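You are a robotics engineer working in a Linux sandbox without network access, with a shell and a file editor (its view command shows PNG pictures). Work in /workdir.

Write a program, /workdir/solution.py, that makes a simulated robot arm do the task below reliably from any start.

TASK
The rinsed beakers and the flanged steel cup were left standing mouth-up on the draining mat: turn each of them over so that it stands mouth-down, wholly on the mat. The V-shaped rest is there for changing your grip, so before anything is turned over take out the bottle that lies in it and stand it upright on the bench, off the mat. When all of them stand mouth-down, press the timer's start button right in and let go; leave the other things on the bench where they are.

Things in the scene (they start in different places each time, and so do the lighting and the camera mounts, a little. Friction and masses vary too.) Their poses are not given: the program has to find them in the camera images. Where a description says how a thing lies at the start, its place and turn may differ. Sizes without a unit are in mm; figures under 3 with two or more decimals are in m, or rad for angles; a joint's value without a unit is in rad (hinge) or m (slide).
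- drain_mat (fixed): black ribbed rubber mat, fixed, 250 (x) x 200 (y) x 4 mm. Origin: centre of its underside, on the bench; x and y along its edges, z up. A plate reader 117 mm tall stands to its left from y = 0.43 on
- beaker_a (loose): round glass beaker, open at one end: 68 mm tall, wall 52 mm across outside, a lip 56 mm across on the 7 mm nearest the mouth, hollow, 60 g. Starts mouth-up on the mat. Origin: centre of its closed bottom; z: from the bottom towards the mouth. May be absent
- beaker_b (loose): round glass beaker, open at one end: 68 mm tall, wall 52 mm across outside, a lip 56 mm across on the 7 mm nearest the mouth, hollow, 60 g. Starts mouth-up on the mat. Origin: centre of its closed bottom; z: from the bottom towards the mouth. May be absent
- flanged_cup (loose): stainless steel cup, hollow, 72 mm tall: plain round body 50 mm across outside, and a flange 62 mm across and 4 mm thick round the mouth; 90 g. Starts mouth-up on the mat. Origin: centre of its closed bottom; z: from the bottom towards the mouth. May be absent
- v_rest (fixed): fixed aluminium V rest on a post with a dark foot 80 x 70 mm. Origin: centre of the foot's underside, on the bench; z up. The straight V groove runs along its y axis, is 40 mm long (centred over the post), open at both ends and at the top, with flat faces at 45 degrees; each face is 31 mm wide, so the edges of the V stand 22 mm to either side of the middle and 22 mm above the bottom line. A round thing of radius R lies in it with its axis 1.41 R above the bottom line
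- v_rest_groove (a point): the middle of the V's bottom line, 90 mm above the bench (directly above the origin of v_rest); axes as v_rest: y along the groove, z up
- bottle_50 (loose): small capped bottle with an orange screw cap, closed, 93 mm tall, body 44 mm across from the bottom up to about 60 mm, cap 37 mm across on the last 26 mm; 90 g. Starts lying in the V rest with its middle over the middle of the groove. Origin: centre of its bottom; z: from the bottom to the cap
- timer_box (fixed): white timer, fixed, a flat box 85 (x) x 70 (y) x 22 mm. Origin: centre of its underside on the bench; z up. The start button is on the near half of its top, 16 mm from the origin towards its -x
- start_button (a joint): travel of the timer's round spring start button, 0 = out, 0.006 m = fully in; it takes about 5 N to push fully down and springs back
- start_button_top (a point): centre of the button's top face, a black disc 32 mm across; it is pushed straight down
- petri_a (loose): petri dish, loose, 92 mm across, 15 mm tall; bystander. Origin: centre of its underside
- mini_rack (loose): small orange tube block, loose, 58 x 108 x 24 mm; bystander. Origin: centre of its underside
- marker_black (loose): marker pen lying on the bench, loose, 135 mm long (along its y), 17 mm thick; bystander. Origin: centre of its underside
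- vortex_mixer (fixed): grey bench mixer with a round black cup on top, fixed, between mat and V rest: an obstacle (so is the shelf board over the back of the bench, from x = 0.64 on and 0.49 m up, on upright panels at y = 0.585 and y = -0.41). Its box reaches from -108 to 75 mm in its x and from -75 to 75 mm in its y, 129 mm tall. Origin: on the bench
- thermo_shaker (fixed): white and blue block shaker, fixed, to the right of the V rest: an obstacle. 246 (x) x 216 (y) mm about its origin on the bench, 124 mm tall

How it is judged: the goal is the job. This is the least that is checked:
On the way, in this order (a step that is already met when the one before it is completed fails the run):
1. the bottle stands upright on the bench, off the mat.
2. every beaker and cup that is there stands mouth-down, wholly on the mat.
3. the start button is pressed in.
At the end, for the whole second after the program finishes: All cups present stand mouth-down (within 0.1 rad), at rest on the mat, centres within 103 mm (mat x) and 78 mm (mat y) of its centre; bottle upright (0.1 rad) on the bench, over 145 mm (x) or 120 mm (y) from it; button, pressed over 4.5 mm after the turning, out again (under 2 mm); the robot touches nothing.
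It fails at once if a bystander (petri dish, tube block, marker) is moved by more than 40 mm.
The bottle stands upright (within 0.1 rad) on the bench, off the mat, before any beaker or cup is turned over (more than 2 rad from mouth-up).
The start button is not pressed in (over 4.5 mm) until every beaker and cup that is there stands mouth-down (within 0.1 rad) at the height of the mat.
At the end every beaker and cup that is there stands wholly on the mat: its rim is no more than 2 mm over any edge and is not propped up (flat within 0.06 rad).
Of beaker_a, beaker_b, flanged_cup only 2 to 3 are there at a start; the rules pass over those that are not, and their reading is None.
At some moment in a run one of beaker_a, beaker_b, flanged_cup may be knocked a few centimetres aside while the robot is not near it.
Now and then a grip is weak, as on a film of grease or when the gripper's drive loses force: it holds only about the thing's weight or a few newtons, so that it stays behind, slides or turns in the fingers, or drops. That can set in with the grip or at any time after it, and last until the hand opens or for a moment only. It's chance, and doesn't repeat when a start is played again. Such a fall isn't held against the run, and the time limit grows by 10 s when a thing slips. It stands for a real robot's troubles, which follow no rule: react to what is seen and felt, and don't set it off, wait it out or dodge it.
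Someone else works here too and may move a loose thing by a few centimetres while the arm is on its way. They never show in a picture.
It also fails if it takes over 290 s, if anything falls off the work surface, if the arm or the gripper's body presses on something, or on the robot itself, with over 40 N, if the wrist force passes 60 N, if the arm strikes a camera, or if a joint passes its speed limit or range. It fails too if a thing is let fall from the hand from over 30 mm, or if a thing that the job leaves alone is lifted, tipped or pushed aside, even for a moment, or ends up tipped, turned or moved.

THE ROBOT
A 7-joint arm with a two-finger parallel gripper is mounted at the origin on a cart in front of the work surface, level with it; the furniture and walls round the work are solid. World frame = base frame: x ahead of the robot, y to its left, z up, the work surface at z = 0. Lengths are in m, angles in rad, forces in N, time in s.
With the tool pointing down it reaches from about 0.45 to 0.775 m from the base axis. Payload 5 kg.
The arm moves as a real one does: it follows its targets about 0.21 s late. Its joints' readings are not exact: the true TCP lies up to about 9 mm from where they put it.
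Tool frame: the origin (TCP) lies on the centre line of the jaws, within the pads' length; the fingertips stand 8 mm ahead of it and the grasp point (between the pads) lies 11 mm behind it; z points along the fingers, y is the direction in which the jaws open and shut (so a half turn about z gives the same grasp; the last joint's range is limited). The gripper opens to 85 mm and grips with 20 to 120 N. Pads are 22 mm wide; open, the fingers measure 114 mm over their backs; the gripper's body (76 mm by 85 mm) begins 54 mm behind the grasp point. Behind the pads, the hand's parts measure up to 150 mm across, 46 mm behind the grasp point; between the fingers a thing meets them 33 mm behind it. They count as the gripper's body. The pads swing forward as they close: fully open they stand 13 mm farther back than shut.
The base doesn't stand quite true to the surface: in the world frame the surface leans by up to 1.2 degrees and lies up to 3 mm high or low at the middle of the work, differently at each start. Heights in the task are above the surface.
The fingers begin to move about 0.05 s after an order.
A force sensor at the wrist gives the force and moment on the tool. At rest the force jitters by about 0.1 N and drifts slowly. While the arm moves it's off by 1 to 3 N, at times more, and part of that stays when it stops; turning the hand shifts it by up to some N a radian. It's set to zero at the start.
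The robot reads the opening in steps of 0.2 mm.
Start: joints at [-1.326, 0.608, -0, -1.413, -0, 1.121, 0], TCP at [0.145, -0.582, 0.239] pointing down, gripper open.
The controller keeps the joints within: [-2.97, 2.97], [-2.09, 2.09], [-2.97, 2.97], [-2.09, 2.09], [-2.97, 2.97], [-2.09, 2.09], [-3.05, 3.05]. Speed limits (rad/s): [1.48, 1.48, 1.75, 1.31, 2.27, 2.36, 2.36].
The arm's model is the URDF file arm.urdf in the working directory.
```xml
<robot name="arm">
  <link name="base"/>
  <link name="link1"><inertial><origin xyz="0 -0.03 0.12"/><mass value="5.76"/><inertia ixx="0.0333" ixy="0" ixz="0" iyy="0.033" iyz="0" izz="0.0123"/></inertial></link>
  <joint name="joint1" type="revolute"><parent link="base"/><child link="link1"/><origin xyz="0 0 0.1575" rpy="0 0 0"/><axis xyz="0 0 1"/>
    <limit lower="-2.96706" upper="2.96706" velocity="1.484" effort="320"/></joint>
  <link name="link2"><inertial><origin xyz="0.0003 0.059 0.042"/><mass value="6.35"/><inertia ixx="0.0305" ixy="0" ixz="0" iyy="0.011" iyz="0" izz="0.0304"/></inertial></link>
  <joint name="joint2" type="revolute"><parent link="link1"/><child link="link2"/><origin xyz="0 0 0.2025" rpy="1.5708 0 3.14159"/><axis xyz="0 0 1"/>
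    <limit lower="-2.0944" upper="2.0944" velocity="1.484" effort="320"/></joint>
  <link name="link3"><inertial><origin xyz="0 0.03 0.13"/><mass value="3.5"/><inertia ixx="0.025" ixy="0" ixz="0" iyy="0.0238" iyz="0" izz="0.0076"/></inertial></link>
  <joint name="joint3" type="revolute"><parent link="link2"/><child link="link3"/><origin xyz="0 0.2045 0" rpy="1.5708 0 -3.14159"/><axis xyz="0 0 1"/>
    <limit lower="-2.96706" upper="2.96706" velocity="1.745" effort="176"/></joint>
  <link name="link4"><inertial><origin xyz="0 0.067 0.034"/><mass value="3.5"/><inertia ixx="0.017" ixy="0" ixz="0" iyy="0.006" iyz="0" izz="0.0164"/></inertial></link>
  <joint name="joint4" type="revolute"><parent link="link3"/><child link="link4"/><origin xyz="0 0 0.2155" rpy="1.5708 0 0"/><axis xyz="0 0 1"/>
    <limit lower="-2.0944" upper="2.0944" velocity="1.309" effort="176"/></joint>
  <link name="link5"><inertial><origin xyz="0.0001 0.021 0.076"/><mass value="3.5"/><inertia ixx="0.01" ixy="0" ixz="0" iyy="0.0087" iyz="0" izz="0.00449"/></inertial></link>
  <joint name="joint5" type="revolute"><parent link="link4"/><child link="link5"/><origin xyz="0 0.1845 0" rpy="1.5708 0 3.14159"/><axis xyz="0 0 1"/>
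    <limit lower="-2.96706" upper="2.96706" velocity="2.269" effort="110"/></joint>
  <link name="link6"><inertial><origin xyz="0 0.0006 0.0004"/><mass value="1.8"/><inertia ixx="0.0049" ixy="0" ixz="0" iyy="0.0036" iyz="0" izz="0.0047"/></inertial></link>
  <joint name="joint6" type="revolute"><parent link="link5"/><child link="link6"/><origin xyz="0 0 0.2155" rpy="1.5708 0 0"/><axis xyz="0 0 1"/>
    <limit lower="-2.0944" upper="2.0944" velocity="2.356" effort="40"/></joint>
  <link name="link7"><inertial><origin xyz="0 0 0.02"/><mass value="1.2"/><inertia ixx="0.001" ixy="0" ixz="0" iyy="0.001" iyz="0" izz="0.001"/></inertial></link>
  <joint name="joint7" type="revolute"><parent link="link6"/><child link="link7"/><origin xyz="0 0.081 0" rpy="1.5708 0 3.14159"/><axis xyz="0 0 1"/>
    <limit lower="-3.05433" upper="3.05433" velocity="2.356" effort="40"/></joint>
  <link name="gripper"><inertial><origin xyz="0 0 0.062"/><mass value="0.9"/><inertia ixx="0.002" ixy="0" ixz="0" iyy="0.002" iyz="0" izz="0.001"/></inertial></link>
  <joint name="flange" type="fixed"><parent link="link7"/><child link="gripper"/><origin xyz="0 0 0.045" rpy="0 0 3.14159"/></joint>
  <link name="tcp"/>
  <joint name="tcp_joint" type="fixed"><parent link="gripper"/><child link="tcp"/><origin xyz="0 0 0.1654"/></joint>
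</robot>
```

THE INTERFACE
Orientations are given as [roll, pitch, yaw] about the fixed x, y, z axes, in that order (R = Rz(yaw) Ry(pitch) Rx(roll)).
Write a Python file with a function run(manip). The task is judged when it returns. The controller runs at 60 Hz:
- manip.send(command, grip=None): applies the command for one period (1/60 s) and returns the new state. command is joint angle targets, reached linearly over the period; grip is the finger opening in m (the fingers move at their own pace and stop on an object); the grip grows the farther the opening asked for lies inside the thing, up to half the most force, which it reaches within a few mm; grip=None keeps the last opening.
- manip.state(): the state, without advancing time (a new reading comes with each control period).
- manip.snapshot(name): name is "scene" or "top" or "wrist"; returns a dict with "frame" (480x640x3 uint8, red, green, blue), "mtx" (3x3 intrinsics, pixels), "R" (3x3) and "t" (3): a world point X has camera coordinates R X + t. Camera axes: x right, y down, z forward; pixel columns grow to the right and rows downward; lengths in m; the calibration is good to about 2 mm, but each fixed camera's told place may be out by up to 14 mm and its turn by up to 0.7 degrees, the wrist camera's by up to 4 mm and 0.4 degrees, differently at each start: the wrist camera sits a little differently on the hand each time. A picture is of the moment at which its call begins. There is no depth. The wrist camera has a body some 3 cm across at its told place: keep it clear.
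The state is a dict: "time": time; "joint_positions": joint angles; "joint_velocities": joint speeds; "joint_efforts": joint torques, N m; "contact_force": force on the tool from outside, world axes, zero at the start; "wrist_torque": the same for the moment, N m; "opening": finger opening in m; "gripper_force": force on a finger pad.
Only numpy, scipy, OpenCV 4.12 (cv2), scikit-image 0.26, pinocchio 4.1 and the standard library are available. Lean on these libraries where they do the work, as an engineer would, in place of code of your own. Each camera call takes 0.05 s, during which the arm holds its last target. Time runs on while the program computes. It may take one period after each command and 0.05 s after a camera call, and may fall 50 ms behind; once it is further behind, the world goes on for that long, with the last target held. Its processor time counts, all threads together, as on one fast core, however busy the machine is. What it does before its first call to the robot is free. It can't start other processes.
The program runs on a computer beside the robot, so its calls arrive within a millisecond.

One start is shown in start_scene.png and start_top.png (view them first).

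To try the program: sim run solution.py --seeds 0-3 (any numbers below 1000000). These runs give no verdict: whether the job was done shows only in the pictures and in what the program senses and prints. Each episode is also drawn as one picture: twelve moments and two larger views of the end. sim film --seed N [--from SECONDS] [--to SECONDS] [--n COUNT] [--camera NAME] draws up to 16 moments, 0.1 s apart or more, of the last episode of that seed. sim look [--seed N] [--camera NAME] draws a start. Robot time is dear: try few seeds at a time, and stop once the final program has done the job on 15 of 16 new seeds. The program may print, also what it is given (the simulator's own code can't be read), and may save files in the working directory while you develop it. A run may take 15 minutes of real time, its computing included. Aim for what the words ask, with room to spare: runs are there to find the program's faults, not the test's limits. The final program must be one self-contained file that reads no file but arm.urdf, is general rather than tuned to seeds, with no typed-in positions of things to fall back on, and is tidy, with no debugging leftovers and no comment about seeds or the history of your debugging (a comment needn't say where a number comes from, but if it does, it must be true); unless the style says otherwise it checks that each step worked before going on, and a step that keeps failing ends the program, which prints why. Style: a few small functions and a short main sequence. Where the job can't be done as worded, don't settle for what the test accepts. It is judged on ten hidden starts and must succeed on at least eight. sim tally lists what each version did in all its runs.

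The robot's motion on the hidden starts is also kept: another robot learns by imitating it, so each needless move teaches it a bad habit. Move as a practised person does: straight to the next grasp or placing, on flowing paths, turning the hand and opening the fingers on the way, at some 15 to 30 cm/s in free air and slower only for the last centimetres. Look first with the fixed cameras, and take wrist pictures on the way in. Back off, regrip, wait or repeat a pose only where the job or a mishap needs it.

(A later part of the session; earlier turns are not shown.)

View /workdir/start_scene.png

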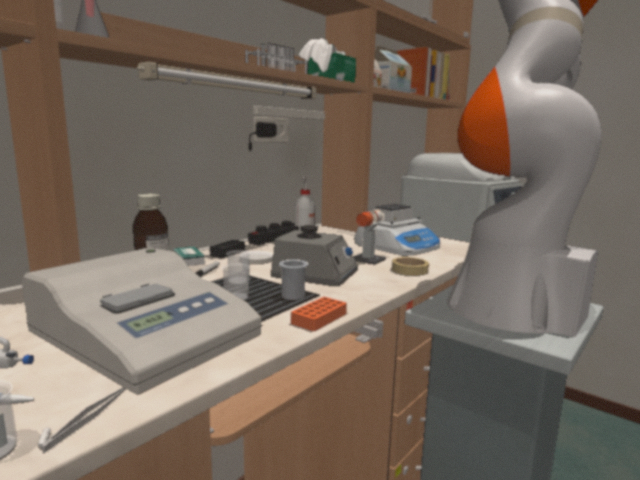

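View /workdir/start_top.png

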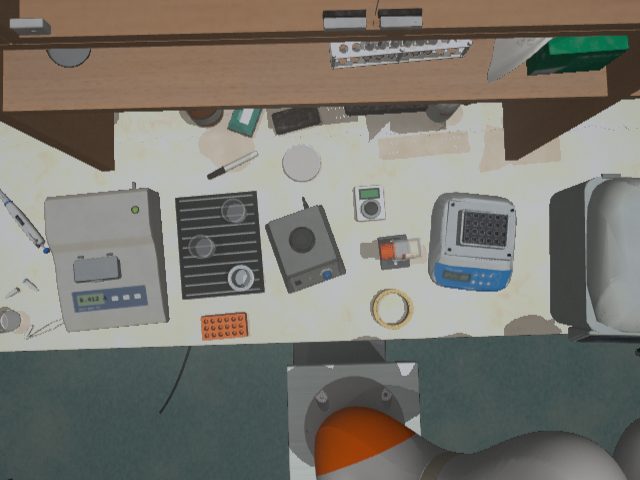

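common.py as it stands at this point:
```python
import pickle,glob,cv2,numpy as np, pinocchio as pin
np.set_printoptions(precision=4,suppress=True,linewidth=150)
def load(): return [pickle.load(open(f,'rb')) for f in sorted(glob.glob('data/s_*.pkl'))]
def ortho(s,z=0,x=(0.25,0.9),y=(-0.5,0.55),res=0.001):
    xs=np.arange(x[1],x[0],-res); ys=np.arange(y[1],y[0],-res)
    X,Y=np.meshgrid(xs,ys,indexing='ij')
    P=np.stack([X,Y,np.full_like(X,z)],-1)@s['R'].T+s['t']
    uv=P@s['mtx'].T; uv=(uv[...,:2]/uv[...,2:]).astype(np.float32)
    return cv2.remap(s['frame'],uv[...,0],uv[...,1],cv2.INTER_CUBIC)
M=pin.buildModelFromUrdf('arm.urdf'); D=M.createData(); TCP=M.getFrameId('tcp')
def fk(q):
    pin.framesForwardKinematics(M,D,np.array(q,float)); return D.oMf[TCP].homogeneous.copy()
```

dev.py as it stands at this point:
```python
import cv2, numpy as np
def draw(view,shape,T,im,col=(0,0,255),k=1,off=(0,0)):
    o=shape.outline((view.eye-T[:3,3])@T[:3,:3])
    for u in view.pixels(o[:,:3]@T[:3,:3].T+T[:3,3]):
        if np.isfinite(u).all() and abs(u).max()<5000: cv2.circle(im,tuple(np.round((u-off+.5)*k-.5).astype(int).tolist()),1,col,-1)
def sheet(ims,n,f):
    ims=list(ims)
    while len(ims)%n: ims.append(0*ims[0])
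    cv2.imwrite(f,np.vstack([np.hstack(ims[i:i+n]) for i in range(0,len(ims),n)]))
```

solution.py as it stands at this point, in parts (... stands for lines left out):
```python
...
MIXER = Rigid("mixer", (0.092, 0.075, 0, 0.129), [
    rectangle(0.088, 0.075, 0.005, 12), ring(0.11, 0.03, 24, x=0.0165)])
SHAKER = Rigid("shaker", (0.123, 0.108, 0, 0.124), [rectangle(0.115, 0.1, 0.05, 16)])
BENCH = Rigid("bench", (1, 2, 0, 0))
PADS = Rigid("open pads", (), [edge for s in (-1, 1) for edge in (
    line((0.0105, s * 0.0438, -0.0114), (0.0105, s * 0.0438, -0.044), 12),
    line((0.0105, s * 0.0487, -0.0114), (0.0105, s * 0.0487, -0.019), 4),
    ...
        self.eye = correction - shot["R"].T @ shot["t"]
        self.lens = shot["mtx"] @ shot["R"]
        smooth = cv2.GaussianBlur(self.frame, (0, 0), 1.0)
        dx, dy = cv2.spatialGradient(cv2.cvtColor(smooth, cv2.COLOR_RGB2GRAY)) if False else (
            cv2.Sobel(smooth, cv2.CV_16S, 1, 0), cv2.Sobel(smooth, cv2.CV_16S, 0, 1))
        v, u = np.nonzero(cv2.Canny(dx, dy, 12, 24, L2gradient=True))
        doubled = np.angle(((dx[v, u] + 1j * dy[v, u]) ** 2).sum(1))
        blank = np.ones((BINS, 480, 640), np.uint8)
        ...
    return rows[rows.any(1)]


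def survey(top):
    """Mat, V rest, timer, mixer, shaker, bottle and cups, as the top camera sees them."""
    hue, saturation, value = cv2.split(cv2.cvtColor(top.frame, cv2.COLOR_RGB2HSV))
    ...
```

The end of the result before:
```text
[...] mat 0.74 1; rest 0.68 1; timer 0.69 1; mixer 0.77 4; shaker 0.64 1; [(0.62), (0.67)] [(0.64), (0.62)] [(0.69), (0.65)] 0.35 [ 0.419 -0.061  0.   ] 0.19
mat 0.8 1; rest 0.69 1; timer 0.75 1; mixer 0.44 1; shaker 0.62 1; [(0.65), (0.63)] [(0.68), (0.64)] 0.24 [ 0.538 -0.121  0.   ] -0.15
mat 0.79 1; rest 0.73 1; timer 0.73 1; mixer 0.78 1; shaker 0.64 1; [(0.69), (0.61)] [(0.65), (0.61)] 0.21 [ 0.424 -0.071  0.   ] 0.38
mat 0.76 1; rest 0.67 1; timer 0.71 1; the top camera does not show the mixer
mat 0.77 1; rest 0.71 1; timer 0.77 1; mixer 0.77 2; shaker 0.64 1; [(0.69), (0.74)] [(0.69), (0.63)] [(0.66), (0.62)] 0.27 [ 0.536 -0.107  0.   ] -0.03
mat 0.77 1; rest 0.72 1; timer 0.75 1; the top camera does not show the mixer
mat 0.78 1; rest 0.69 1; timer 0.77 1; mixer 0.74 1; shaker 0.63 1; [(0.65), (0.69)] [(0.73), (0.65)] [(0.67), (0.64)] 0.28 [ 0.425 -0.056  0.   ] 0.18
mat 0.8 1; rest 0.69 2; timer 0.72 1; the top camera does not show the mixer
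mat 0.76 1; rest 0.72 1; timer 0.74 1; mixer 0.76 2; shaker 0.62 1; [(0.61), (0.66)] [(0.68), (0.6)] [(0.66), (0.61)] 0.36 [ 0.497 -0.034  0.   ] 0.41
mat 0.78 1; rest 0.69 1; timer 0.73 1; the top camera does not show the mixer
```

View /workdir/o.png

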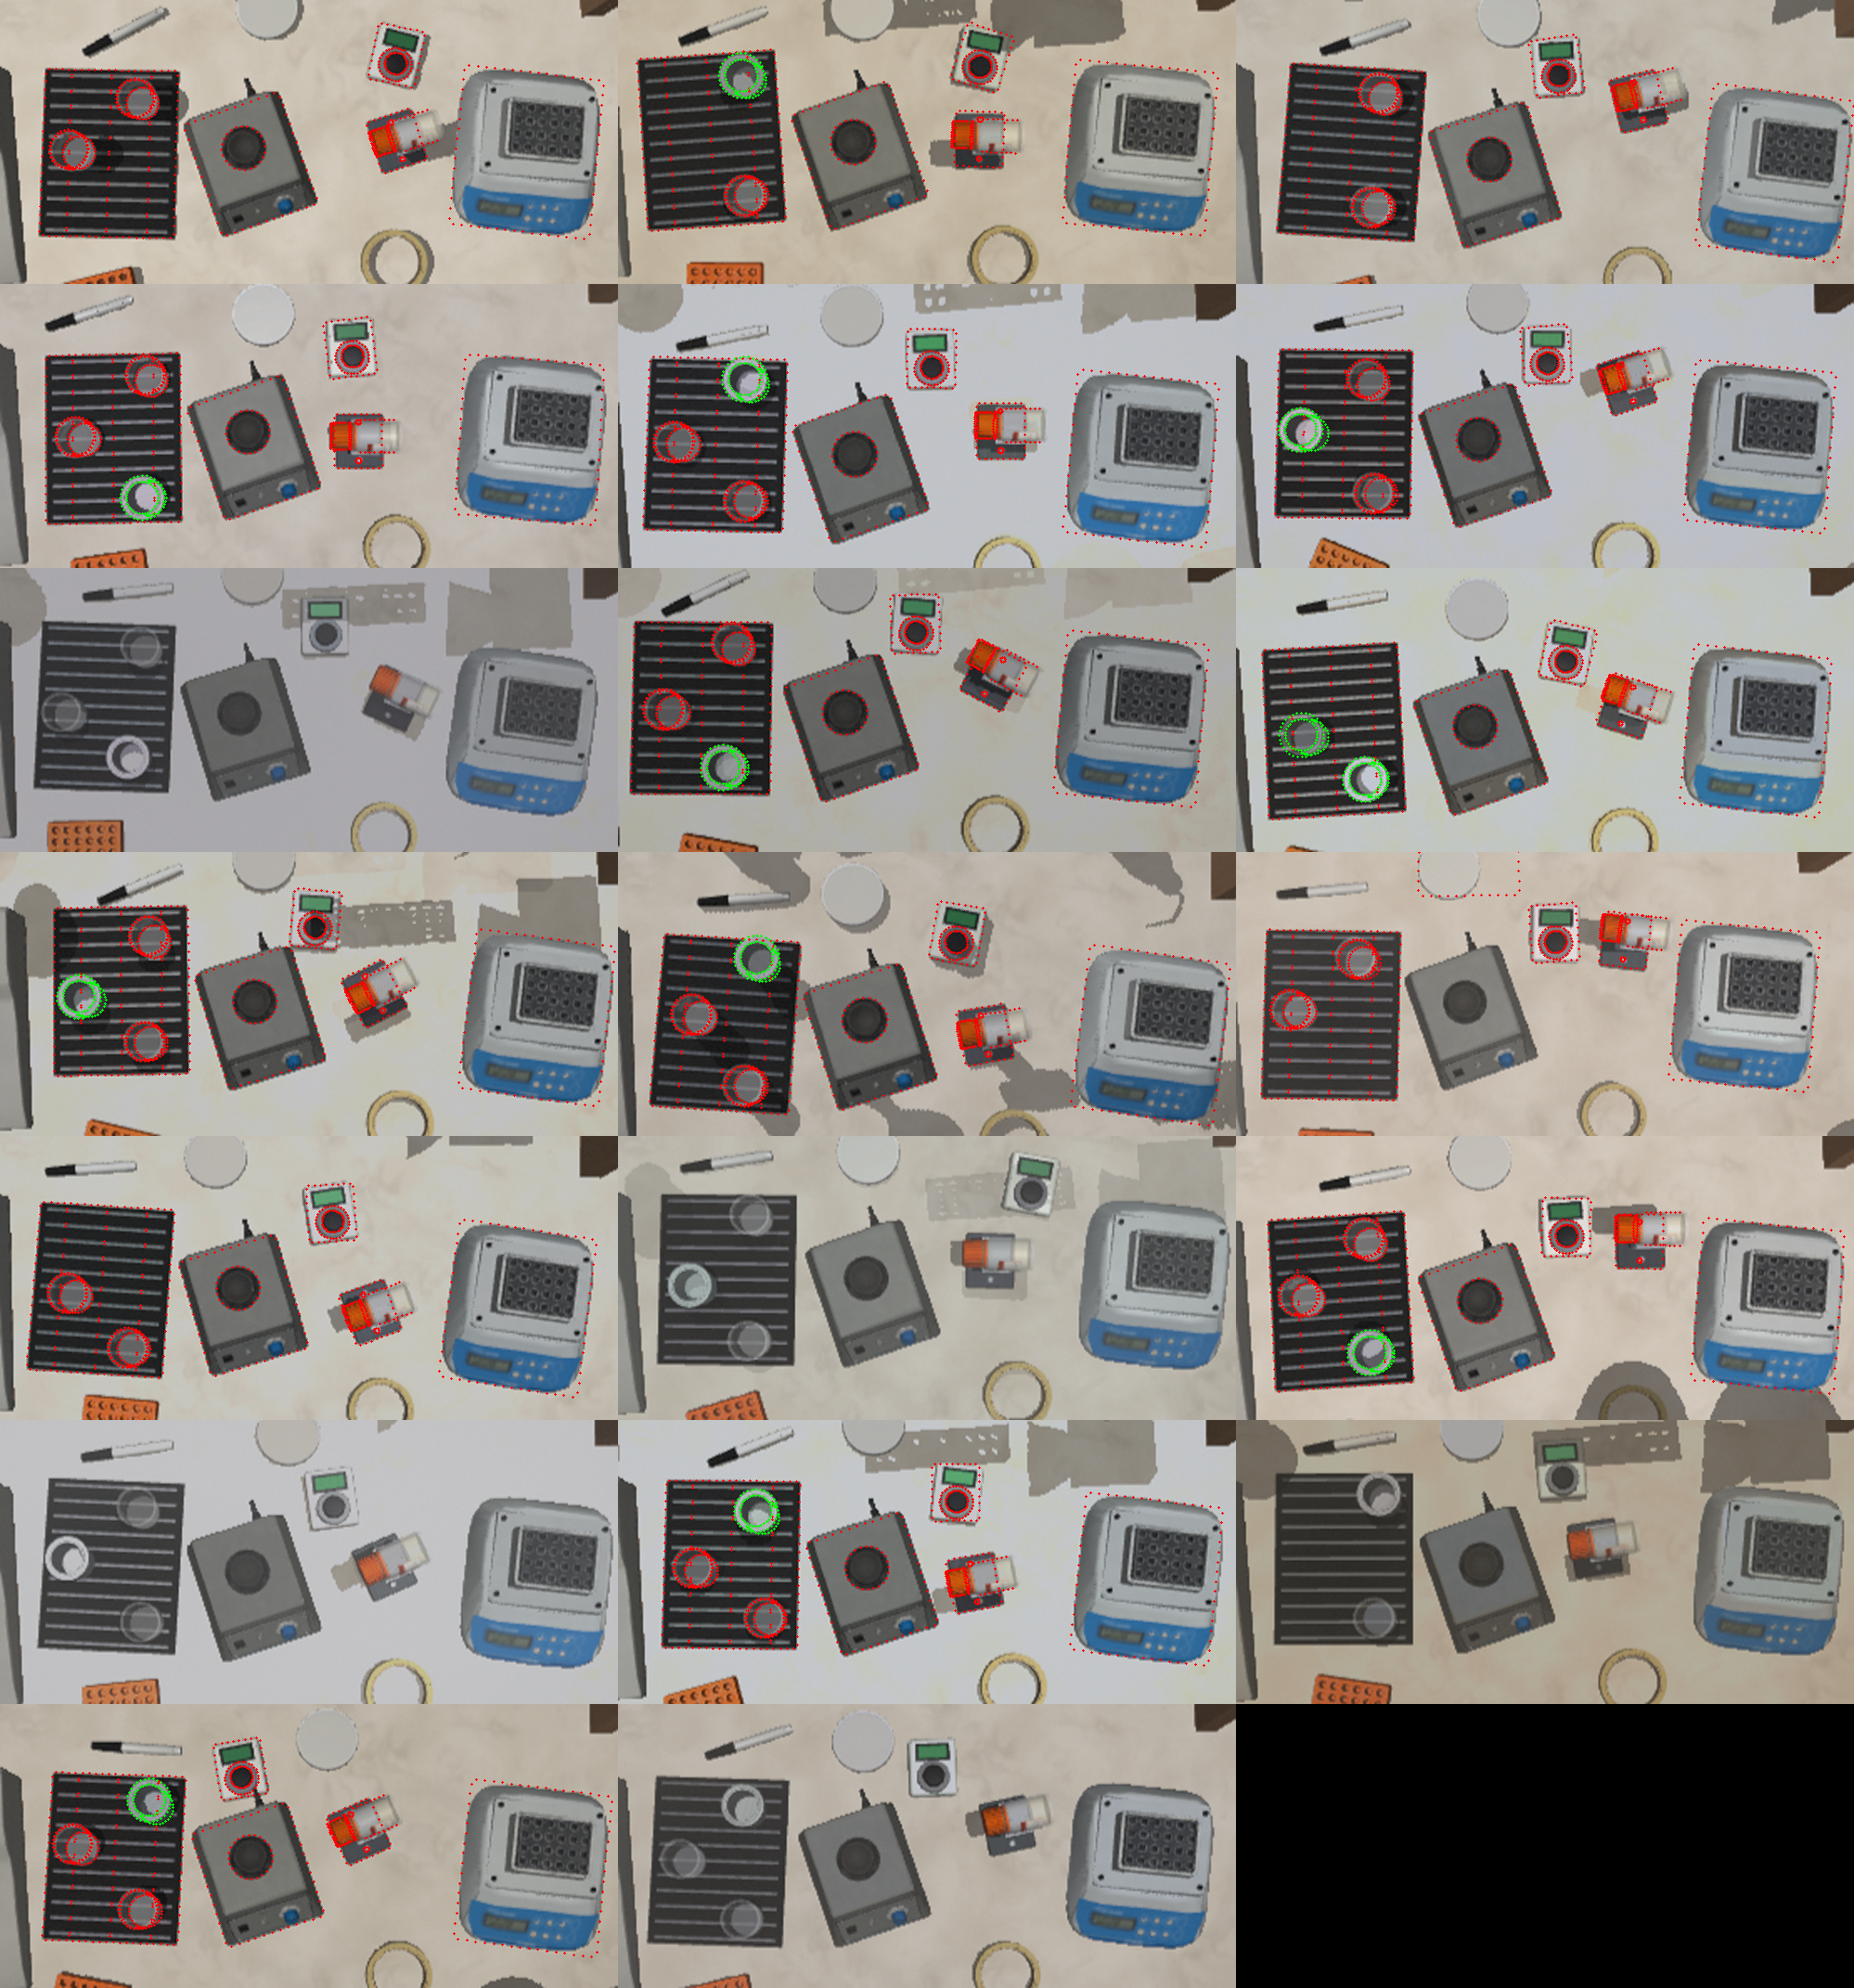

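```bash
cd /workdir; python - <<'E'
s=open('solution.py').read()
s=s.replace('''        dx, dy = cv2.spatialGradient(cv2.cvtColor(smooth, cv2.COLOR_RGB2GRAY)) if False else (
            cv2.Sobel(smooth, cv2.CV_16S, 1, 0), cv2.Sobel(smooth, cv2.CV_16S, 0, 1))
''','''        dx, dy = cv2.Sobel(smooth, cv2.CV_16S, 1, 0), cv2.Sobel(smooth, cv2.CV_16S, 0, 1)
''')
s=s[:s.index('def survey(top):')]
s=s.replace('''BENCH = Rigid(''','''LOADED_REST = Rigid("bottle in the V rest", (), [rectangle(0.04, 0.035, 0.006, 10)] + [
    line((s * r, y0, 0.121), (s * r, y1, 0.121)) for s in (-1, 1)
    for r, y0, y1 in ((0.018, 0.02, 0.046), (0.022, -0.044, 0.01))] + [
    line((-0.015, y, 0.125), (0.015, y, 0.125)) for y in (-0.0465, 0.02, 0.0465)])
BENCH = Rigid(''')
s=s.replace('BENCH = Rigid("bench", (1, 2, 0, 0))\n','')
s=s.replace('''    ("shelf",''','''    ("bench", (0.2, -1, -1), (1, 1, 0)),
    ("shelf",''')
s+='''SEEN = 0.42                                          # least score that counts as a match


class Bench:
    """What is where. Made from the top camera's picture, corrected by the wrist camera's."""

    def __init__(self, manip):
        self.manip, self.correction = manip, np.zeros(3)
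        self.first = top = self.look()
        hue, saturation, value = cv2.split(cv2.cvtColor(top.frame, cv2.COLOR_RGB2HSV))
        dark, bright = np.percentile(value[120:330, 130:520], [3, 85])
        shade = (cv2.morphologyEx(value, cv2.MORPH_OPEN, np.ones((5, 5))) - dark) / (bright - dark)
        blue = (abs(hue - 105.0) < 10) & (saturation > 80) & (value > dark + 20)
        green = (abs(hue - 66.0) < 12) & (saturation > 45)
        orange = (hue < 16) & (saturation > 110) & (value > dark + 20)

        def find(shape, marks, mark_at, turns, reach, tries=512):
            guesses = [pose(p * [1, 1, 0], a * Z) @ pose(-np.array(mark_at)) for p in marks for a in turns]
            score, T = top.fit(shape, guesses, spans(reach, reach, 0, 0.15), tries) if marks else (0, 0)
            if score < SEEN:
                raise Mishap(f"the top camera does not show the {shape.name}")
            return Thing(shape, T)

        self.mat = find(MAT, top.blobs(shade < 0.2, 0, 3500)[:1], 0 * X, [0], 0.025, 2048)
        self.rest = Thing(REST, find(LOADED_REST, top.blobs(orange, 0.13, 60, 400), 0.033 * Y,
                                     np.arange(0, 6.28, 0.26), 0.008, 128).pose)
        self.timer = find(TIMER, top.blobs(green, 0.02, 40, 300), 0.025 * X, [-0.25, 0, 0.25], 0.012)
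        self.fixed = [
            self.mat, self.rest, self.timer,
            find(MIXER, top.blobs(blue, 0.05, 15, 150), (-0.075, -0.033, 0), [-0.25, 0, 0.25], 0.015),
            find(SHAKER, top.blobs(blue, 0.06, 400)[:1], -0.085 * X, [-0.12, 0.12], 0.025)]
        self.bottle = Thing(BOTTLE, self.in_rest(BOTTLE, 1))
        inside = np.zeros_like(value)
        corners = rectangle(0.119, 0.094, 0)[:, :3] @ self.mat.pose[:3, :3].T + self.mat.place
        cv2.fillConvexPoly(inside, cv2.convexHull(top.pixels(corners).astype(np.int32)), 1)
        self.cups = []
        for p in top.blobs(shade * inside > np.median(shade[inside > 0]) + 0.15, 0.04, 120):
            self.cups.append(Thing(BEAKER, pose(p, np.pi * X)))
            self.locate(top, self.cups[-1], spans(0.012, 0.012, 0), (BEAKER, STEEL), 128)
        if not 2 <= len(self.cups) <= 3:
            raise Mishap(f"the top camera shows {len(self.cups)} cups on the mat")

    def look(self):
        return View(self.manip.snapshot("top"), self.correction)

    def obstacles(self, *but):
        return [t for t in (*KEEP_OUT, *self.fixed, self.bottle, *self.cups) if t not in but]

    def in_rest(self, shape, way):
        """Pose of a thing that lies in the V with its z along (1) or against (-1) the V's y."""
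        height = GROOVE + np.sqrt(2) * shape.body
        return lying(self.rest.place + height * Z, way * self.rest.pose[:3, 1])

    def on_mat(self, place, margin):
        """Whether a place lies at least this far inside the mat's edges."""
        local = (place - self.mat.place) @ self.mat.pose[:3, :3]
        return (abs(local[..., :2]) < np.subtract(MAT.box[:2], margin)).all(-1)

    def support(self, place):
        """The V rest or the mat, if the place is on one of them."""
        if norm((place - self.rest.place)[:2]) < 0.04 and place[2] > self.rest.place[2] + GROOVE:
            return self.rest
        return self.mat if self.on_mat(place, 0) else None

    def done(self, item):
        if item.pose[2, 2] < 0.99 or item.place[2] > self.mat.place[2] + 0.07:
            return False
        if item is self.bottle:
            return not self.on_mat(item.place, -0.035)
        return self.on_mat(item.place, item.shape.radius + 0.004)

    def realign(self, view, landmark, reach):
        """Shift everything, so that the landmark is where the wrist camera sees it."""
        score, T = view.fit(landmark.shape, [landmark.pose], spans(reach, reach, 0.012, 0.06), 2048)
        if score > 0.3:
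            by = T[:3, 3] - landmark.place
            self.correction = self.correction + by
            for thing in (*self.fixed, self.bottle, *self.cups):
                thing.pose = moved(thing.pose, by)
            landmark.pose = T

    def locate(self, view, item, reach, shapes=(), tries=1024):
        """Find a loose thing near its last known pose."""
        fits = [(*view.fit(s, [item.pose], reach, tries), s) for s in shapes or [item.shape]]
        score, T, shape = max(fits, key=lambda f: f[0])
        if score < SEEN:
            raise Mishap(f"the {item.shape.name} is not where it should be")
        item.pose, item.shape = T, shape

    def spots(self, item, home):
        """Free places where the item is to stand, as (poses, costs), the best few."""
        if item is self.bottle:
            places = np.array(list(product(*(np.arange(a, b, 0.02) for a, b in WORK.T), [0])))
            u, v = self.first.pixels(places).astype(int).T
            bare = self.first.gaps.reshape(BINS, 480, 640)[:, v, u].min(0) * self.first.eye[2] / 577
            places = places + self.correction
            room = np.minimum(bare, distances(places + 0.01 * Z, self.fixed).min(-1))
            costs = 150 * np.maximum(0.06 - room, 0) + 3 * norm(places - home, axis=1)
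            costs += 50 * np.maximum(0.13 - norm(places - self.timer.place, axis=1), 0)
            costs[(room < 0.032) | (norm(places, axis=1) < 0.45)] = np.inf
        else:
            grid = product(np.linspace(-0.08, 0.08, 9), np.linspace(-0.05, 0.05, 6), [0.004])
            places = np.array(list(grid)) @ self.mat.pose[:3, :3].T + self.mat.place
            costs = 10 * norm((places - home)[:, :2], axis=1)
            for other in self.cups:
                if other is not item:
                    apart = norm((places - other.place)[:, :2], axis=1)
                    costs += np.where(apart < 0.075, np.inf, 60 * np.maximum(0.115 - apart, 0))
        best = np.argsort(costs)[:8]
        return np.array([pose(p + item.shape.height / 2 * Z) for p in places[best]]), costs[best]


# ---------------------------------------------------------------------------------- the arm
MODEL = pin.buildModelFromUrdf("arm.urdf")
DATA, TCP = MODEL.createData(), MODEL.getFrameId("tcp")
SHOULDER, UPPER, FORE, HAND = 0.36, 0.42, 0.40, 0.2914
SPEED, JOINT_SPEED = 0.28, 0.6 * MODEL.velocityLimit


def fk(q):
    pin.framesForwardKinematics(MODEL, DATA, q)
    return DATA.oMf[TCP].homogeneous


def ik(places, zs, xs=None):
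    """Joint angles (elbow up, joint 3 at zero) for rows of TCP places and tool z and x axes."""
    wrist = places - HAND * zs - SHOULDER * Z
    far = norm(wrist, axis=1)
    bend = np.arccos(np.clip((far ** 2 - UPPER ** 2 - FORE ** 2) / (2 * UPPER * FORE), -1, 1))
    q1 = np.arctan2(wrist[:, 1], wrist[:, 0])
    q2 = np.arccos(wrist[:, 2] / far) - np.arctan2(FORE * np.sin(bend), UPPER + FORE * np.cos(bend))
    forearm = Rotation.from_euler("ZY", np.c_[q1, q2 + bend])
    z = forearm.apply(zs, inverse=True)
    q5, q6, q7 = np.arctan2(z[:, 1], z[:, 0]), np.arccos(np.clip(z[:, 2], -1, 1)), 0 * q1
    if xs is not None:
        x = (forearm * Rotation.from_euler("ZY", np.c_[q5, q6])).apply(-xs, inverse=True)
        q7 = np.arctan2(x[:, 1], x[:, 0])
    return np.c_[q1, q2, 0 * q1, -bend, q5, q6, q7]


def joints(tools):
    return ik(tools[:, :3, 3], tools[:, :3, 2], tools[:, :3, 0])


def slack(qs):
    """How far the joints are from their limits, from a straight elbow and a straight wrist."""
    return np.minimum((MODEL.upperPositionLimit - abs(qs)).min(-1), np.minimum(-qs[..., 3], qs[..., 5]) - 0.2)


def distances(points, things):
    """Signed distance from each point to each thing's box."""
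    gaps = []
    for thing in things:
        half_x, half_y, rounding, half_z = thing.shape.box
        x, y, z = np.moveaxis(abs((points - thing.place) @ thing.pose[:3, :3]), -1, 0)
        side = np.sqrt(np.maximum(x - half_x, 0) ** 2 + np.maximum(y - half_y, 0) ** 2) - rounding
        gaps.append(np.sqrt(np.maximum(side, 0) ** 2 + np.maximum(z - half_z, 0) ** 2)
                    + np.minimum(np.maximum(side, z - half_z), 0))
    return np.stack(gaps, -1)


def clearances(qs, opening, things, load=()):
    """Room round each of the balls that stand for hand, camera, wrist, forearm and load."""
    h = opening / 2
    balls = np.array([(0, s * y, z, r) for s in (-1, 1) for y, z, r in (
        (h + 0.004, -0.01, 0.012), (h + 0.008, -0.033, 0.013), (h + 0.018, -0.057, 0.016),
        (0.056, -0.09, 0.016))] + [
        (0, 0, -0.105, 0.042), (0, 0, -0.145, 0.042), (0, 0, -0.205, 0.056), (0, 0, -HAND, 0.09),
        (0.073, 0.016, -0.135, 0.024), *load])
    tools, elbows = map(np.array, zip(*((fk(q), DATA.oMi[4].translation.copy()) for q in qs)))
    middles = balls[:, :3] @ tools[:, :3, :3].transpose(0, 2, 1) + tools[:, None, :3, 3]
    forearm = np.stack([middles[:, 11] * (1 - s) + elbows * s for s in (0.25, 0.5)], 1)
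    return distances(np.hstack([middles, forearm]), things).min(-1) - np.r_[balls[:, 3], 0.08, 0.08]


def crowding(room):
    return ((np.maximum(0.022 - room, 0) / 0.015) ** 2).sum(-1)


def hover(tools):
    """The pose from which the hand goes in to a tool pose, and to which it backs out."""
    return moved(tools, 0.025 * Z - 0.055 * tools[..., :3, 2])


def curve(knots, n):
    """Joint angles and TCP places on a smooth curve guided by rows (place, tool z, joint 7)."""
    breaks = np.r_[0, 0, np.linspace(0, 1, len(knots) - 1), 1, 1]
    c = BSpline(breaks, knots, 2)(np.linspace(0, 1, n))
    qs = ik(c[:, :3], unit(c[:, 3:6]))
    qs[:, 6] = c[:, 6]
    return qs, c[:, :3]


def durations(qs, places):
    """Time for each step of a curve at full speed."""
    steps = np.c_[norm(np.diff(places, axis=0), axis=1) / SPEED, np.diff(qs, axis=0) / JOINT_SPEED]
    return norm(steps, 6, axis=1) + 1e-6


def knot(tool):
    return np.r_[tool[:3, 3], tool[:3, 2], joints(tool[None])[0, 6]]


class Arm:
    def __init__(self, manip):
        self.manip, self.state = manip, manip.state()
        self.q = np.array(self.state["joint_positions"])
        self.home, self.opening = self.tool, 0.085
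        self.load, self.grip = None, None            # the thing held, and the tool in its frame
        self.inside = False                          # whether the hand has yet to back out
        self.mount = np.zeros(3)
        score, pads = self.look().fit(PADS, [self.tool], spans(0.006, 0.006, 0.006))
        if score > 0.6:
            self.mount = (self.tool - pads)[:3, 3] @ self.tool[:3, :3]

    @property
    def tool(self):
        return fk(self.q)

    @property
    def force(self):
        return np.array(self.state["contact_force"])

    def look(self):
        """A wrist picture; self.seen_from is the tool's pose at that moment."""
        self.seen_from = fk(np.array(self.manip.state()["joint_positions"]))
        return View(self.manip.snapshot("wrist"), self.seen_from[:3, :3] @ self.mount)

    def step(self, q):
        self.q, self.state = q, self.manip.send(q, self.opening)

    def halt(self):
        self.step(np.array(self.state["joint_positions"]))

    def follow(self, knots, end_pace):
        """Run along a curve, gathering and losing speed smoothly; stop on a blow or a drop."""
        qs, places = curve(knots, 150)
        if (slack(qs) < -0.15).any() or (abs(qs) > MODEL.upperPositionLimit - 0.01).any():
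            raise Mishap("the way there is out of reach")
        steps = durations(qs, places)
        gone = np.cumsum(steps) - steps / 2
        pace = np.sqrt(np.minimum(0.2 ** 2 + 4 * gone, end_pace ** 2 + 3 * (steps.sum() - gone)))
        times = np.r_[0, np.cumsum(steps / np.minimum(pace, 1))]
        calm = self.force
        for t in np.arange(1, times[-1] * 60 + 1) / 60:
            self.step(np.array([np.interp(t, times, q) for q in qs.T]))
            if norm(self.force - calm) > 18:
                self.halt()
                self.inside = True
                raise Mishap("the hand ran into something")
            if self.load and self.state["opening"] < self.load.shape.width - 0.006:
                self.load = None
                raise Mishap("it slipped out of the fingers")

    def travel(self, goal, things):
        """Go to a pose by the quickest of some arched ways that keeps clear of the things."""
        start, end = knot(self.tool), knot(goal)
        out, back = (np.r_[(hover(T) - T)[:3, 3], np.zeros(4)] for T in (self.tool, goal))
        first = [start, start + 0.5 * out, start + 1.2 * out] if self.inside else [start, start + 0.2 * out]
        last = [end + 0.35 * back, end]
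        ways = []
        for rise, ahead, upright in product((0, 0.04, 0.08, 0.13), (-0.06, 0, 0.04), (0, 1.5)):
            bulge = np.r_[ahead, 0, rise, 0, 0, -upright, 0]
            ways.append(first + [first[-1] + (last[0] - first[-1]) * s + bulge for s in (0.3, 0.7)] + last)
        curves = [curve(way, 24) for way in ways]
        qs = np.vstack([c[0] for c in curves])
        load = [(*(inv(self.grip) @ [0, 0, s * (self.load.shape.height / 2 - 0.018), 1])[:3],
                 self.load.shape.radius + 0.004) for s in (-1, 1)] if self.load else ()
        trouble = crowding(clearances(qs, self.opening + 0.01 * bool(self.load), things, load))
        trouble += 2000 * np.maximum(0.04 - slack(qs), 0)
        costs = [durations(*c).sum() for c in curves] + 0.2 * trouble.reshape(len(ways), -1).sum(1)
        self.inside = False
        self.follow(ways[costs.argmin()], 0.35)

    def enter(self, goal, end_pace=0.1):
        """Go in from the hover pose."""
        start, end = knot(self.tool), knot(goal)
        self.inside = True
        self.follow([start, end + 0.55 * np.r_[(hover(goal) - goal)[:3, 3], np.zeros(4)], end], end_pace)

    def back_out(self):
        start, end = knot(self.tool), knot(hover(self.tool))
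        self.inside = False
        self.follow([start, (start + end) / 2, end], 0.4)

    def press_down(self, depth, force, speed=0.015):
        """Creep down until the hand feels the force; returns how far it went."""
        start, felt = self.tool, []
        for sunk in np.arange(0, depth + 0.25 * speed, speed / 60):
            self.step(joints(moved(start, -min(sunk, depth) * Z)[None])[0])
            felt.append(self.force[2])
            if felt[-1] - np.median(felt) > force or felt[-1] - min(felt) > force + 4:
                self.halt()
                return (start - self.tool)[2, 3]
        raise Mishap("the hand felt nothing under it")

    def set_fingers(self, opening):
        """Open or close, and wait until the fingers have stopped."""
        self.opening, seen = opening, []
        while len(seen) < 7 or (abs(seen[-1] - seen[-3]) > 0.0005 and len(seen) < 90):
            self.step(self.q)
            seen.append(self.state["opening"])


# ---------------------------------------------------------------------------------- grasps
SPINS = np.array([pose(turn=a * Z) for a in np.radians(np.arange(0, 360, 5))])
SLANTS = np.radians([45, 50, 55, 60])


def grasp(z, slant, depth, camera):
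    """Tool pose in a thing's frame: the fingertips reach depth past the point z of its axis,
    from the slant off its +z; the camera is on the +z (1) or the -z (-1) side."""
    return pose(z * Z, (slant + np.pi) * Y) @ pose((depth - 0.005) * Z, np.pi * (camera < 0) * Z)


def grasp_sets(shape):
    """Grasps for standing the thing up; then for laying it in the V from its other end; then
    square ones, for a thing that lies in an awkward place."""
    yield [grasp(shape.height / 2 - 0.011, a, 0.006, 1) for a in SLANTS]
    yield [grasp(shape.height / 2 - 0.038, np.pi - a, 0.005, -1) for a in SLANTS]
    yield [grasp(0.002, a, 0.01, c) for a in np.radians([70, 90, 110]) for c in (1, -1)]


def best_pose(arm, bench, item, targets, costs, grip):
    """Cost, item pose and tool pose of the best way to have the item, held with the given
    grip, at one of the targets; the item may be spun about its axis."""
    poses = (targets[:, None] @ SPINS).reshape(-1, 4, 4)
    tools, costs = poses @ grip, np.repeat(costs, len(SPINS))
    keep = (tools[:, 2, 2] < -0.4) & (abs(tools[:, 2, 1]) < 0.37) & np.isfinite(costs)
    if keep.any():
        qs = np.stack([joints(tools[keep]), joints(hover(tools[keep]))], 1)
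        reachable = slack(qs).min(1) > 0.05
        qs, keep[keep] = qs[reachable], reachable
    if not keep.any():
        return np.inf, None, None
    poses, tools, costs = poses[keep], tools[keep], costs[keep]
    things = bench.obstacles(item, bench.support(targets[0, :3, 3]))
    room = clearances(qs.reshape(-1, 7), item.shape.width + 0.022, things).reshape(len(qs), -1)
    costs = costs + crowding(room) + 10 * tools[:, 2, 1] ** 2 + 0.5 * norm(qs[:, 1] - arm.q, axis=1)
    costs[room.min(1) < 0.002] = np.inf
    i = costs.argmin()
    return costs[i], poses[i], tools[i]


def destinations(bench, item, home):
    """Where the item may go, as (poses, costs): to its final place, else into the V rest."""
    yield bench.spots(item, home)
    towards_mat = np.sign(bench.rest.pose[:3, 1] @ (bench.mat.place - bench.rest.place))
    yield np.array([bench.in_rest(item.shape, way * towards_mat) for way in (1, -1)]), np.array([0, 6])


def plan_pick(arm, bench, item, home):
    """The tool pose, in the item's frame, with which to take it."""
    final, rest = destinations(bench, item, home)
    for grips, target in zip(grasp_sets(item.shape), (final, rest, rest)):
        options = []
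        for grip in grips:
            cost, _, tool = best_pose(arm, bench, item, item.pose[None], [0], grip)
            if cost < np.inf:
                options.append((cost + best_pose(arm, bench, item, *target, grip)[0], tool))
        cost, tool = min(options, key=lambda o: o[0], default=(np.inf, None))
        if cost < np.inf:
            return inv(item.pose) @ tool
    raise Mishap(f"there is no room to take the {item.shape.name}")


def plan_place(arm, bench, item, home):
    for target in destinations(bench, item, home):
        cost, place, _ = best_pose(arm, bench, item, *target, arm.grip)
        if cost < np.inf:
            return place
    raise Mishap(f"there is no way to put the {item.shape.name} down")


# ---------------------------------------------------------------------------------- the job

def pick(arm, bench, item, home):
    arm.opening = item.shape.width + 0.022
    for _ in range(3):
        grip = plan_pick(arm, bench, item, home)
        arm.travel(hover(item.pose @ grip), bench.obstacles())
        view, support = arm.look(), bench.support(item.place)
        if support:
            bench.realign(view, support, 0.015 if bench.correction.any() else 0.035)
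        expected = item.place
        if support is bench.rest:
            item.pose = lying(item.place, np.sign(item.pose[:3, 2] @ support.pose[:3, 1]) * support.pose[:3, 1])
            bench.locate(view, item, spans(0.008, 0.006, 0.02, 0, item.pose[:3, :3]))
        else:
            bench.locate(view, item, spans(0.05, 0.05, 0.008), (BEAKER, STEEL) if item.pose[2, 2] < -0.9 else (), 2048)
        if norm(item.place - expected) < 0.015 and slack(joints((item.pose @ grip)[None]))[0] > 0.015:
            break
    arm.enter(item.pose @ grip)
    for _ in range(8):
        arm.step(arm.q)
    arm.set_fingers(item.shape.width - 0.01)
    if abs(arm.state["opening"] - item.shape.width) > 0.005:
        raise Mishap(f"the fingers did not close on the {item.shape.name}")
    arm.load, arm.grip = item, grip


def check_grip(arm, view):
    """Look at the thing in the hand; returns whether it is held as it was thought to be."""
    tool, shape = arm.seen_from, arm.load.shape
    expected, axes = tool @ inv(arm.grip), tool[:3, [2, 0, 1]]
    score, T = view.fit(shape, [expected], spans(0.008, 0.008, 0.002, 0.1, axes))
    return True


def put_down(arm, bench, item, home):
    place = plan_place(arm, bench, item, home)
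    arm.travel(hover(place @ arm.grip), bench.obstacles(item))
    view, support = arm.look(), bench.support(place[:3, 3])
    check_grip(arm, view)
    if support:
        before = support.pose
        bench.realign(view, support, 0.015)
        place = support.pose @ inv(before) @ place
    above = 0.005 if support else 0.014
    arm.enter(moved(place @ arm.grip, above * Z), 0.06)
    arm.press_down(above + 0.012, 4)
    item.pose, arm.load = arm.tool @ inv(arm.grip), None
    item.pose = pose(item.place) if item.pose[2, 2] > 0.9 else lying(item.place, item.pose[:3, 2])
    arm.set_fingers(item.shape.width + 0.022)
    if support is not bench.rest:
        arm.back_out()
        bench.locate(arm.look(), item, spans(0.008, 0.008, 0.008), tries=256)


def put_right(arm, bench, item):
    home = item.place
    while not bench.done(item):
        pick(arm, bench, item, home)
        put_down(arm, bench, item, home)


def press_button(arm, bench):
    button = Thing(BEAKER, pose((bench.timer.pose @ [*BUTTON, 1])[:3]))
    _, _, tool = min((best_pose(arm, bench, button, button.pose[None], [a], grasp(0, a, -0.003, 1))
                      for a in (0, 0.2)), key=lambda o: o[0])
    arm.opening = 0
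    arm.travel(hover(tool), bench.obstacles())
    before = bench.timer.pose @ [*BUTTON, 1]
    bench.realign(arm.look(), bench.timer, 0.02)
    arm.enter(moved(tool, (bench.timer.pose @ [*BUTTON, 1] - before)[:3] + 0.005 * Z), 0.06)
    arm.press_down(0.02, 10)
    arm.back_out()


def run(manip):
    arm, bench = Arm(manip), Bench(manip)
    put_right(arm, bench, bench.bottle)
    for cup in sorted(bench.cups, key=lambda c: -c.place[0]):
        put_right(arm, bench, cup)
    press_button(arm, bench)
'''
open('solution.py','w').write(s)
E
cat > t_plan.py <<'E'
# offline: real top pictures, kinematic stand-in for the arm; checks survey, plans and clearances
from common import load
from dev import *
import solution as S
from solution import *
import time,sys
np.set_printoptions(precision=3,suppress=True,linewidth=170)
class Fake:
    def __init__(s,d): s.d=d; s.q=np.array(d['state']['joint_positions']); s.t=0; s.o=.085; s.log=[]
    def snapshot(s,n): return s.d[n]
    def state(s): return dict(time=s.t,joint_positions=s.q,contact_force=np.zeros(3),opening=s.o,gripper_force=50)
    def send(s,q,g): s.q=q; s.t+=1/60; s.log.append(q); return s.state()
def trial(d,edit=None,verbose=True):
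    m=Fake(d); arm,b=Arm(m),Bench(m)
    if edit: edit(b)
    worst=[]
    def trav(goal,things,tag):
        m.log=[]; t=time.process_time(); t0=m.t; arm.travel(goal,things); c=time.process_time()-t
        qs=np.array(m.log); load=[(*(inv(arm.grip) @ [0, 0, s * (arm.load.shape.height / 2 - 0.018), 1])[:3],arm.load.shape.radius + 0.004) for s in (-1, 1)] if arm.load else ()
        P=np.array([fk(q)[:3,3] for q in qs]); far=norm(P-P[0],axis=1)>.05
        per=[(clearances(qs[far],arm.opening,[th],load).min(),th.shape.name) for th in things]
        w=min(per); worst.append((round(w[0]*1e3),w[1],tag))
        if verbose: print(f'     {tag:6s} {m.t-t0:.1f}s len {norm(np.diff(P,axis=0),axis=1).sum():.2f} direct {norm(P[0]-P[-1]):.2f} zmax {P[:,2].max():.2f} clear {w[0]*1e3:.0f} {w[1]} slack {slack(qs).min():.2f}',end='')
    def desc(T,item):
        r=clearances(joints(T[None]),item.shape.width+.022,b.obstacles(item,b.support(T[:3,3]))).min(); worst.append((round(r*1e3),'goal',''))
        if verbose: print(f'  | at {T[:3,3]} az {np.degrees(np.arctan2(-T[1,2],-T[0,2])):.0f} tilt {np.degrees(np.arccos(-T[2,2])):.0f} roll {np.degrees(np.arcsin(T[2,1])):.0f} q7 {joints(T[None])[0,6]:.1f} room {r*1e3:.0f}')
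    for item in [b.bottle]+sorted(b.cups,key=lambda c:-c.place[0]):
        home=item.place
        for k in range(3):
            if b.done(item): break
            arm.opening=item.shape.width+.022
            g=plan_pick(arm,b,item,home); trav(hover(item.pose@g),b.obstacles(),'pick'); arm.enter(item.pose@g); desc(item.pose@g,item)
            arm.load,arm.grip=item,g; arm.opening=item.shape.width-.01
            p=plan_place(arm,b,item,home); trav(hover(p@g),b.obstacles(item),'place'); arm.enter(p@g); desc(p@g,item)
            item.pose=pose(p[:3,3]) if p[2,2]>.9 else lying(p[:3,3],p[:3,2]); arm.load=None
            if p[2,2]>.9: arm.back_out()
    print(f'total {m.t:.0f}s',b.rest.place[:2],round(np.arctan2(b.rest.pose[1,0],b.rest.pose[0,0]),2),len(b.cups),sorted(worst)[:3])
if __name__=='__main__':
  for d in load()[int(sys.argv[1]):int(sys.argv[2])]:
    try: trial(d,verbose=len(sys.argv)>3)
    except Mishap as e: print('MISHAP',e)
E
export OMP_NUM_THREADS=1; python t_plan.py 3 5 v; python t_plan.py 0 20
```

```text
     pick   3.1s len 0.75 direct 0.66 zmax 0.37 clear 18 right end of the bench slack 0.18  | at [ 0.438 -0.025  0.12 ] az 73 tilt 31 roll -10 q7 -1.0 room 14
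     place  2.2s len 0.42 direct 0.27 zmax 0.26 clear 9 mixer slack 0.26  | at [0.64  0.211 0.082] az -95 tilt 60 roll -0 q7 -2.4 room 42
     pick   3.8s len 0.20 direct 0.17 zmax 0.14 clear 35 shelf slack 0.43  | at [0.531 0.245 0.044] az 100 tilt 45 roll 0 q7 2.5 room 24
     place  2.7s len 0.56 direct 0.39 zmax 0.25 clear 31 mixer slack 0.30  | at [ 0.438 -0.064  0.127] az -91 tilt 45 roll -0 q7 0.5 room 23
     pick   1.9s len 0.24 direct 0.09 zmax 0.21 clear 26 beaker slack 0.27  | at [ 0.438 -0.038  0.126] az 83 tilt 40 roll -5 q7 -0.7 room 19
     place  2.9s len 0.47 direct 0.34 zmax 0.26 clear 26 mixer slack 0.21  | at [0.528 0.252 0.06 ] az 105 tilt 50 roll -0 q7 2.5 room 22
     pick   1.5s len 0.16 direct 0.12 zmax 0.13 clear 26 plate reader slack 0.08  | at [0.445 0.344 0.044] az 170 tilt 45 roll 0 q7 2.7 room 13
     place  3.2s len 0.60 direct 0.47 zmax 0.25 clear 31 plate reader slack 0.04  | at [ 0.438 -0.064  0.127] az -91 tilt 45 roll 0 q7 0.5 room 23
     pick   1.9s len 0.24 direct 0.09 zmax 0.21 clear 26 beaker slack 0.27  | at [ 0.438 -0.038  0.126] az 83 tilt 40 roll -5 q7 -0.7 room 19
     place  2.4s len 0.46 direct 0.37 zmax 0.22 clear 5 shelf slack 0.21  | at [0.446 0.353 0.06 ] az -40 tilt 50 roll -0 q7 -2.5 room 19
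     pick   0.8s len 0.13 direct 0.11 zmax 0.13 clear 24 mixer slack 0.08  | at [0.358 0.25  0.042] az 15 tilt 45 roll -0 q7 -3.0 room 19
     place  3.2s len 0.54 direct 0.39 zmax 0.25 clear 11 mixer slack 0.07  | at [ 0.438 -0.062  0.125] az -91 tilt 45 roll -0 q7 0.5 room 21
     pick   1.9s len 0.24 direct 0.09 zmax 0.22 clear 22 steel cup slack 0.26  | at [ 0.438 -0.036  0.125] az 82 tilt 35 roll -5 q7 -0.8 room 19
     place  2.8s len 0.45 direct 0.30 zmax 0.26 clear 18 shelf slack 0.09  | at [0.367 0.252 0.064] az 15 tilt 55 roll -0 q7 -3.0 room 18
total 46s [ 0.438 -0.06 ] -0.01 3 [(5, 'shelf', 'place'), (9, 'mixer', 'place'), (11, 'mixer', 'place')]
     pick   3.1s len 0.75 direct 0.65 zmax 0.36 clear 15 right end of the bench slack 0.17  | at [ 0.471 -0.057  0.12 ] az 88 tilt 40 roll 0 q7 -0.7 room 24
     place  2.7s len 0.49 direct 0.31 zmax 0.26 clear 12 shaker slack 0.21  | at [ 0.68  -0.331  0.081] az 110 tilt 50 roll 0 q7 2.2 room 24
     pick   2.6s len 0.63 direct 0.61 zmax 0.15 clear 31 back of the bench slack 0.56  | at [0.55  0.266 0.042] az 100 tilt 45 roll 0 q7 2.4 room 21
     place  2.8s len 0.57 direct 0.43 zmax 0.22 clear 24 mixer slack 0.35  | at [ 0.469 -0.094  0.125] az -92 tilt 45 roll -0 q7 0.6 room 21
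     pick   1.9s len 0.24 direct 0.09 zmax 0.21 clear 23 steel cup slack 0.28  | at [ 0.47  -0.068  0.125] az 88 tilt 40 roll 0 q7 -0.7 room 28
     place  2.9s len 0.49 direct 0.36 zmax 0.26 clear 21 beaker slack 0.24  | at [0.543 0.265 0.064] az 140 tilt 50 roll 0 q7 2.5 room 20
     pick   3.7s len 0.15 direct 0.05 zmax 0.14 clear 25 back of the bench slack 0.35  | at [0.467 0.366 0.044] az -40 tilt 45 roll -0 q7 -2.5 room 7
     place  3.0s len 0.63 direct 0.52 zmax 0.25 clear 10 shelf slack 0.32  | at [ 0.469 -0.096  0.127] az -92 tilt 45 roll -0 q7 0.6 room 23
     pick   1.9s len 0.24 direct 0.09 zmax 0.21 clear 27 beaker slack 0.30  | at [ 0.47  -0.07   0.126] az 88 tilt 45 roll 0 q7 -0.6 room 17
     place  2.4s len 0.50 direct 0.41 zmax 0.22 clear 4 mixer slack 0.24  | at [0.468 0.37  0.06 ] az -50 tilt 45 roll 0 q7 -2.4 room 21
     pick   0.9s len 0.11 direct 0.10 zmax 0.14 clear 21 mixer slack 0.10  | at [0.382 0.271 0.044] az 15 tilt 45 roll -0 q7 -3.0 room 15
     place  3.6s len 0.64 direct 0.44 zmax 0.30 clear 19 mixer slack 0.09  | at [ 0.469 -0.096  0.127] az -92 tilt 45 roll -0 q7 0.6 room 23
     pick   1.9s len 0.24 direct 0.09 zmax 0.21 clear 27 beaker slack 0.28  | at [ 0.47  -0.07   0.126] az 88 tilt 40 roll 0 q7 -0.7 room 29
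     place  2.9s len 0.50 direct 0.36 zmax 0.26 clear 16 shelf slack 0.07  | at [0.382 0.274 0.06 ] az 20 tilt 50 roll 0 q7 -3.0 room 24
total 48s [ 0.469 -0.092] -0.04 3 [(4, 'mixer', 'place'), (7, 'goal', ''), (10, 'shelf', 'place')]
total 36s [ 0.47  -0.108] 0.28 2 [(1, 'mixer', 'place'), (1, 'shelf', 'place'), (11, 'goal', '')]
total 32s [ 0.444 -0.05 ] -0.06 2 [(14, 'shelf', 'place'), (17, 'right end of the bench', 'pick'), (20, 'mixer', 'pick')]
MISHAP the way there is out of reach
total 46s [ 0.438 -0.06 ] -0.01 3 [(5, 'shelf', 'place'), (9, 'mixer', 'place'), (11, 'mixer', 'place')]
total 48s [ 0.469 -0.092] -0.04 3 [(4, 'mixer', 'place'), (7, 'goal', ''), (10, 'shelf', 'place')]
total 47s [ 0.532 -0.107] 0.28 3 [(2, 'shelf', 'place'), (6, 'goal', ''), (7, 'shelf', 'place')]
total 47s [ 0.485 -0.12 ] -0.41 3 [(-16, 'mixer', 'place'), (-1, 'shelf', 'place'), (2, 'shelf', 'pick')]
total 48s [ 0.507 -0.104] -0.51 3 [(-18, 'shaker', 'place'), (-18, 'shelf', 'place'), (-17, 'shelf', 'place')]
total 34s [ 0.48  -0.119] -0.37 2 [(-16, 'shaker', 'place'), (-12, 'mixer', 'pick'), (0, 'shelf', 'place')]
total 48s [ 0.484 -0.056] 0.47 3 [(-6, 'shelf', 'place'), (-6, 'shelf', 'place'), (1, 'mixer', 'place')]
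total 45s [ 0.419 -0.061] 0.19 3 [(7, 'goal', ''), (8, 'right end of the bench', 'pick'), (13, 'mixer', 'place')]
total 35s [ 0.538 -0.121] -0.15 2 [(-5, 'shelf', 'place'), (-4, 'V rest', 'place'), (4, 'shelf', 'place')]
total 34s [ 0.424 -0.071] 0.38 2 [(9, 'right end of the bench', 'pick'), (12, 'shelf', 'place'), (13, 'goal', '')]
total 48s [ 0.488 -0.057] -0.01 3 [(-15, 'shelf', 'place'), (4, 'shelf', 'place'), (6, 'mixer', 'place')]
total 48s [ 0.536 -0.106] -0.03 3 [(-6, 'V rest', 'place'), (1, 'shelf', 'place'), (2, 'shelf', 'place')]
total 48s [ 0.46  -0.077] 0.41 3 [(3, 'shelf', 'place'), (6, 'right end of the bench', 'pick'), (9, 'shelf', 'place')]
total 43s [ 0.425 -0.056] 0.18 3 [(8, 'goal', ''), (10, 'goal', ''), (13, 'shelf', 'place')]
total 32s [ 0.46  -0.043] 0.14 2 [(-8, 'shaker', 'place'), (11, 'goal', ''), (15, 'shelf', 'place')]
total 48s [ 0.497 -0.034] 0.41 3 [(-4, 'shelf', 'place'), (-2, 'shelf', 'place'), (6, 'goal', '')]
total 48s [ 0.511 -0.091] 0.21 3 [(7, 'shelf', 'place'), (8, 'shelf', 'place'), (10, 'goal', '')]
```

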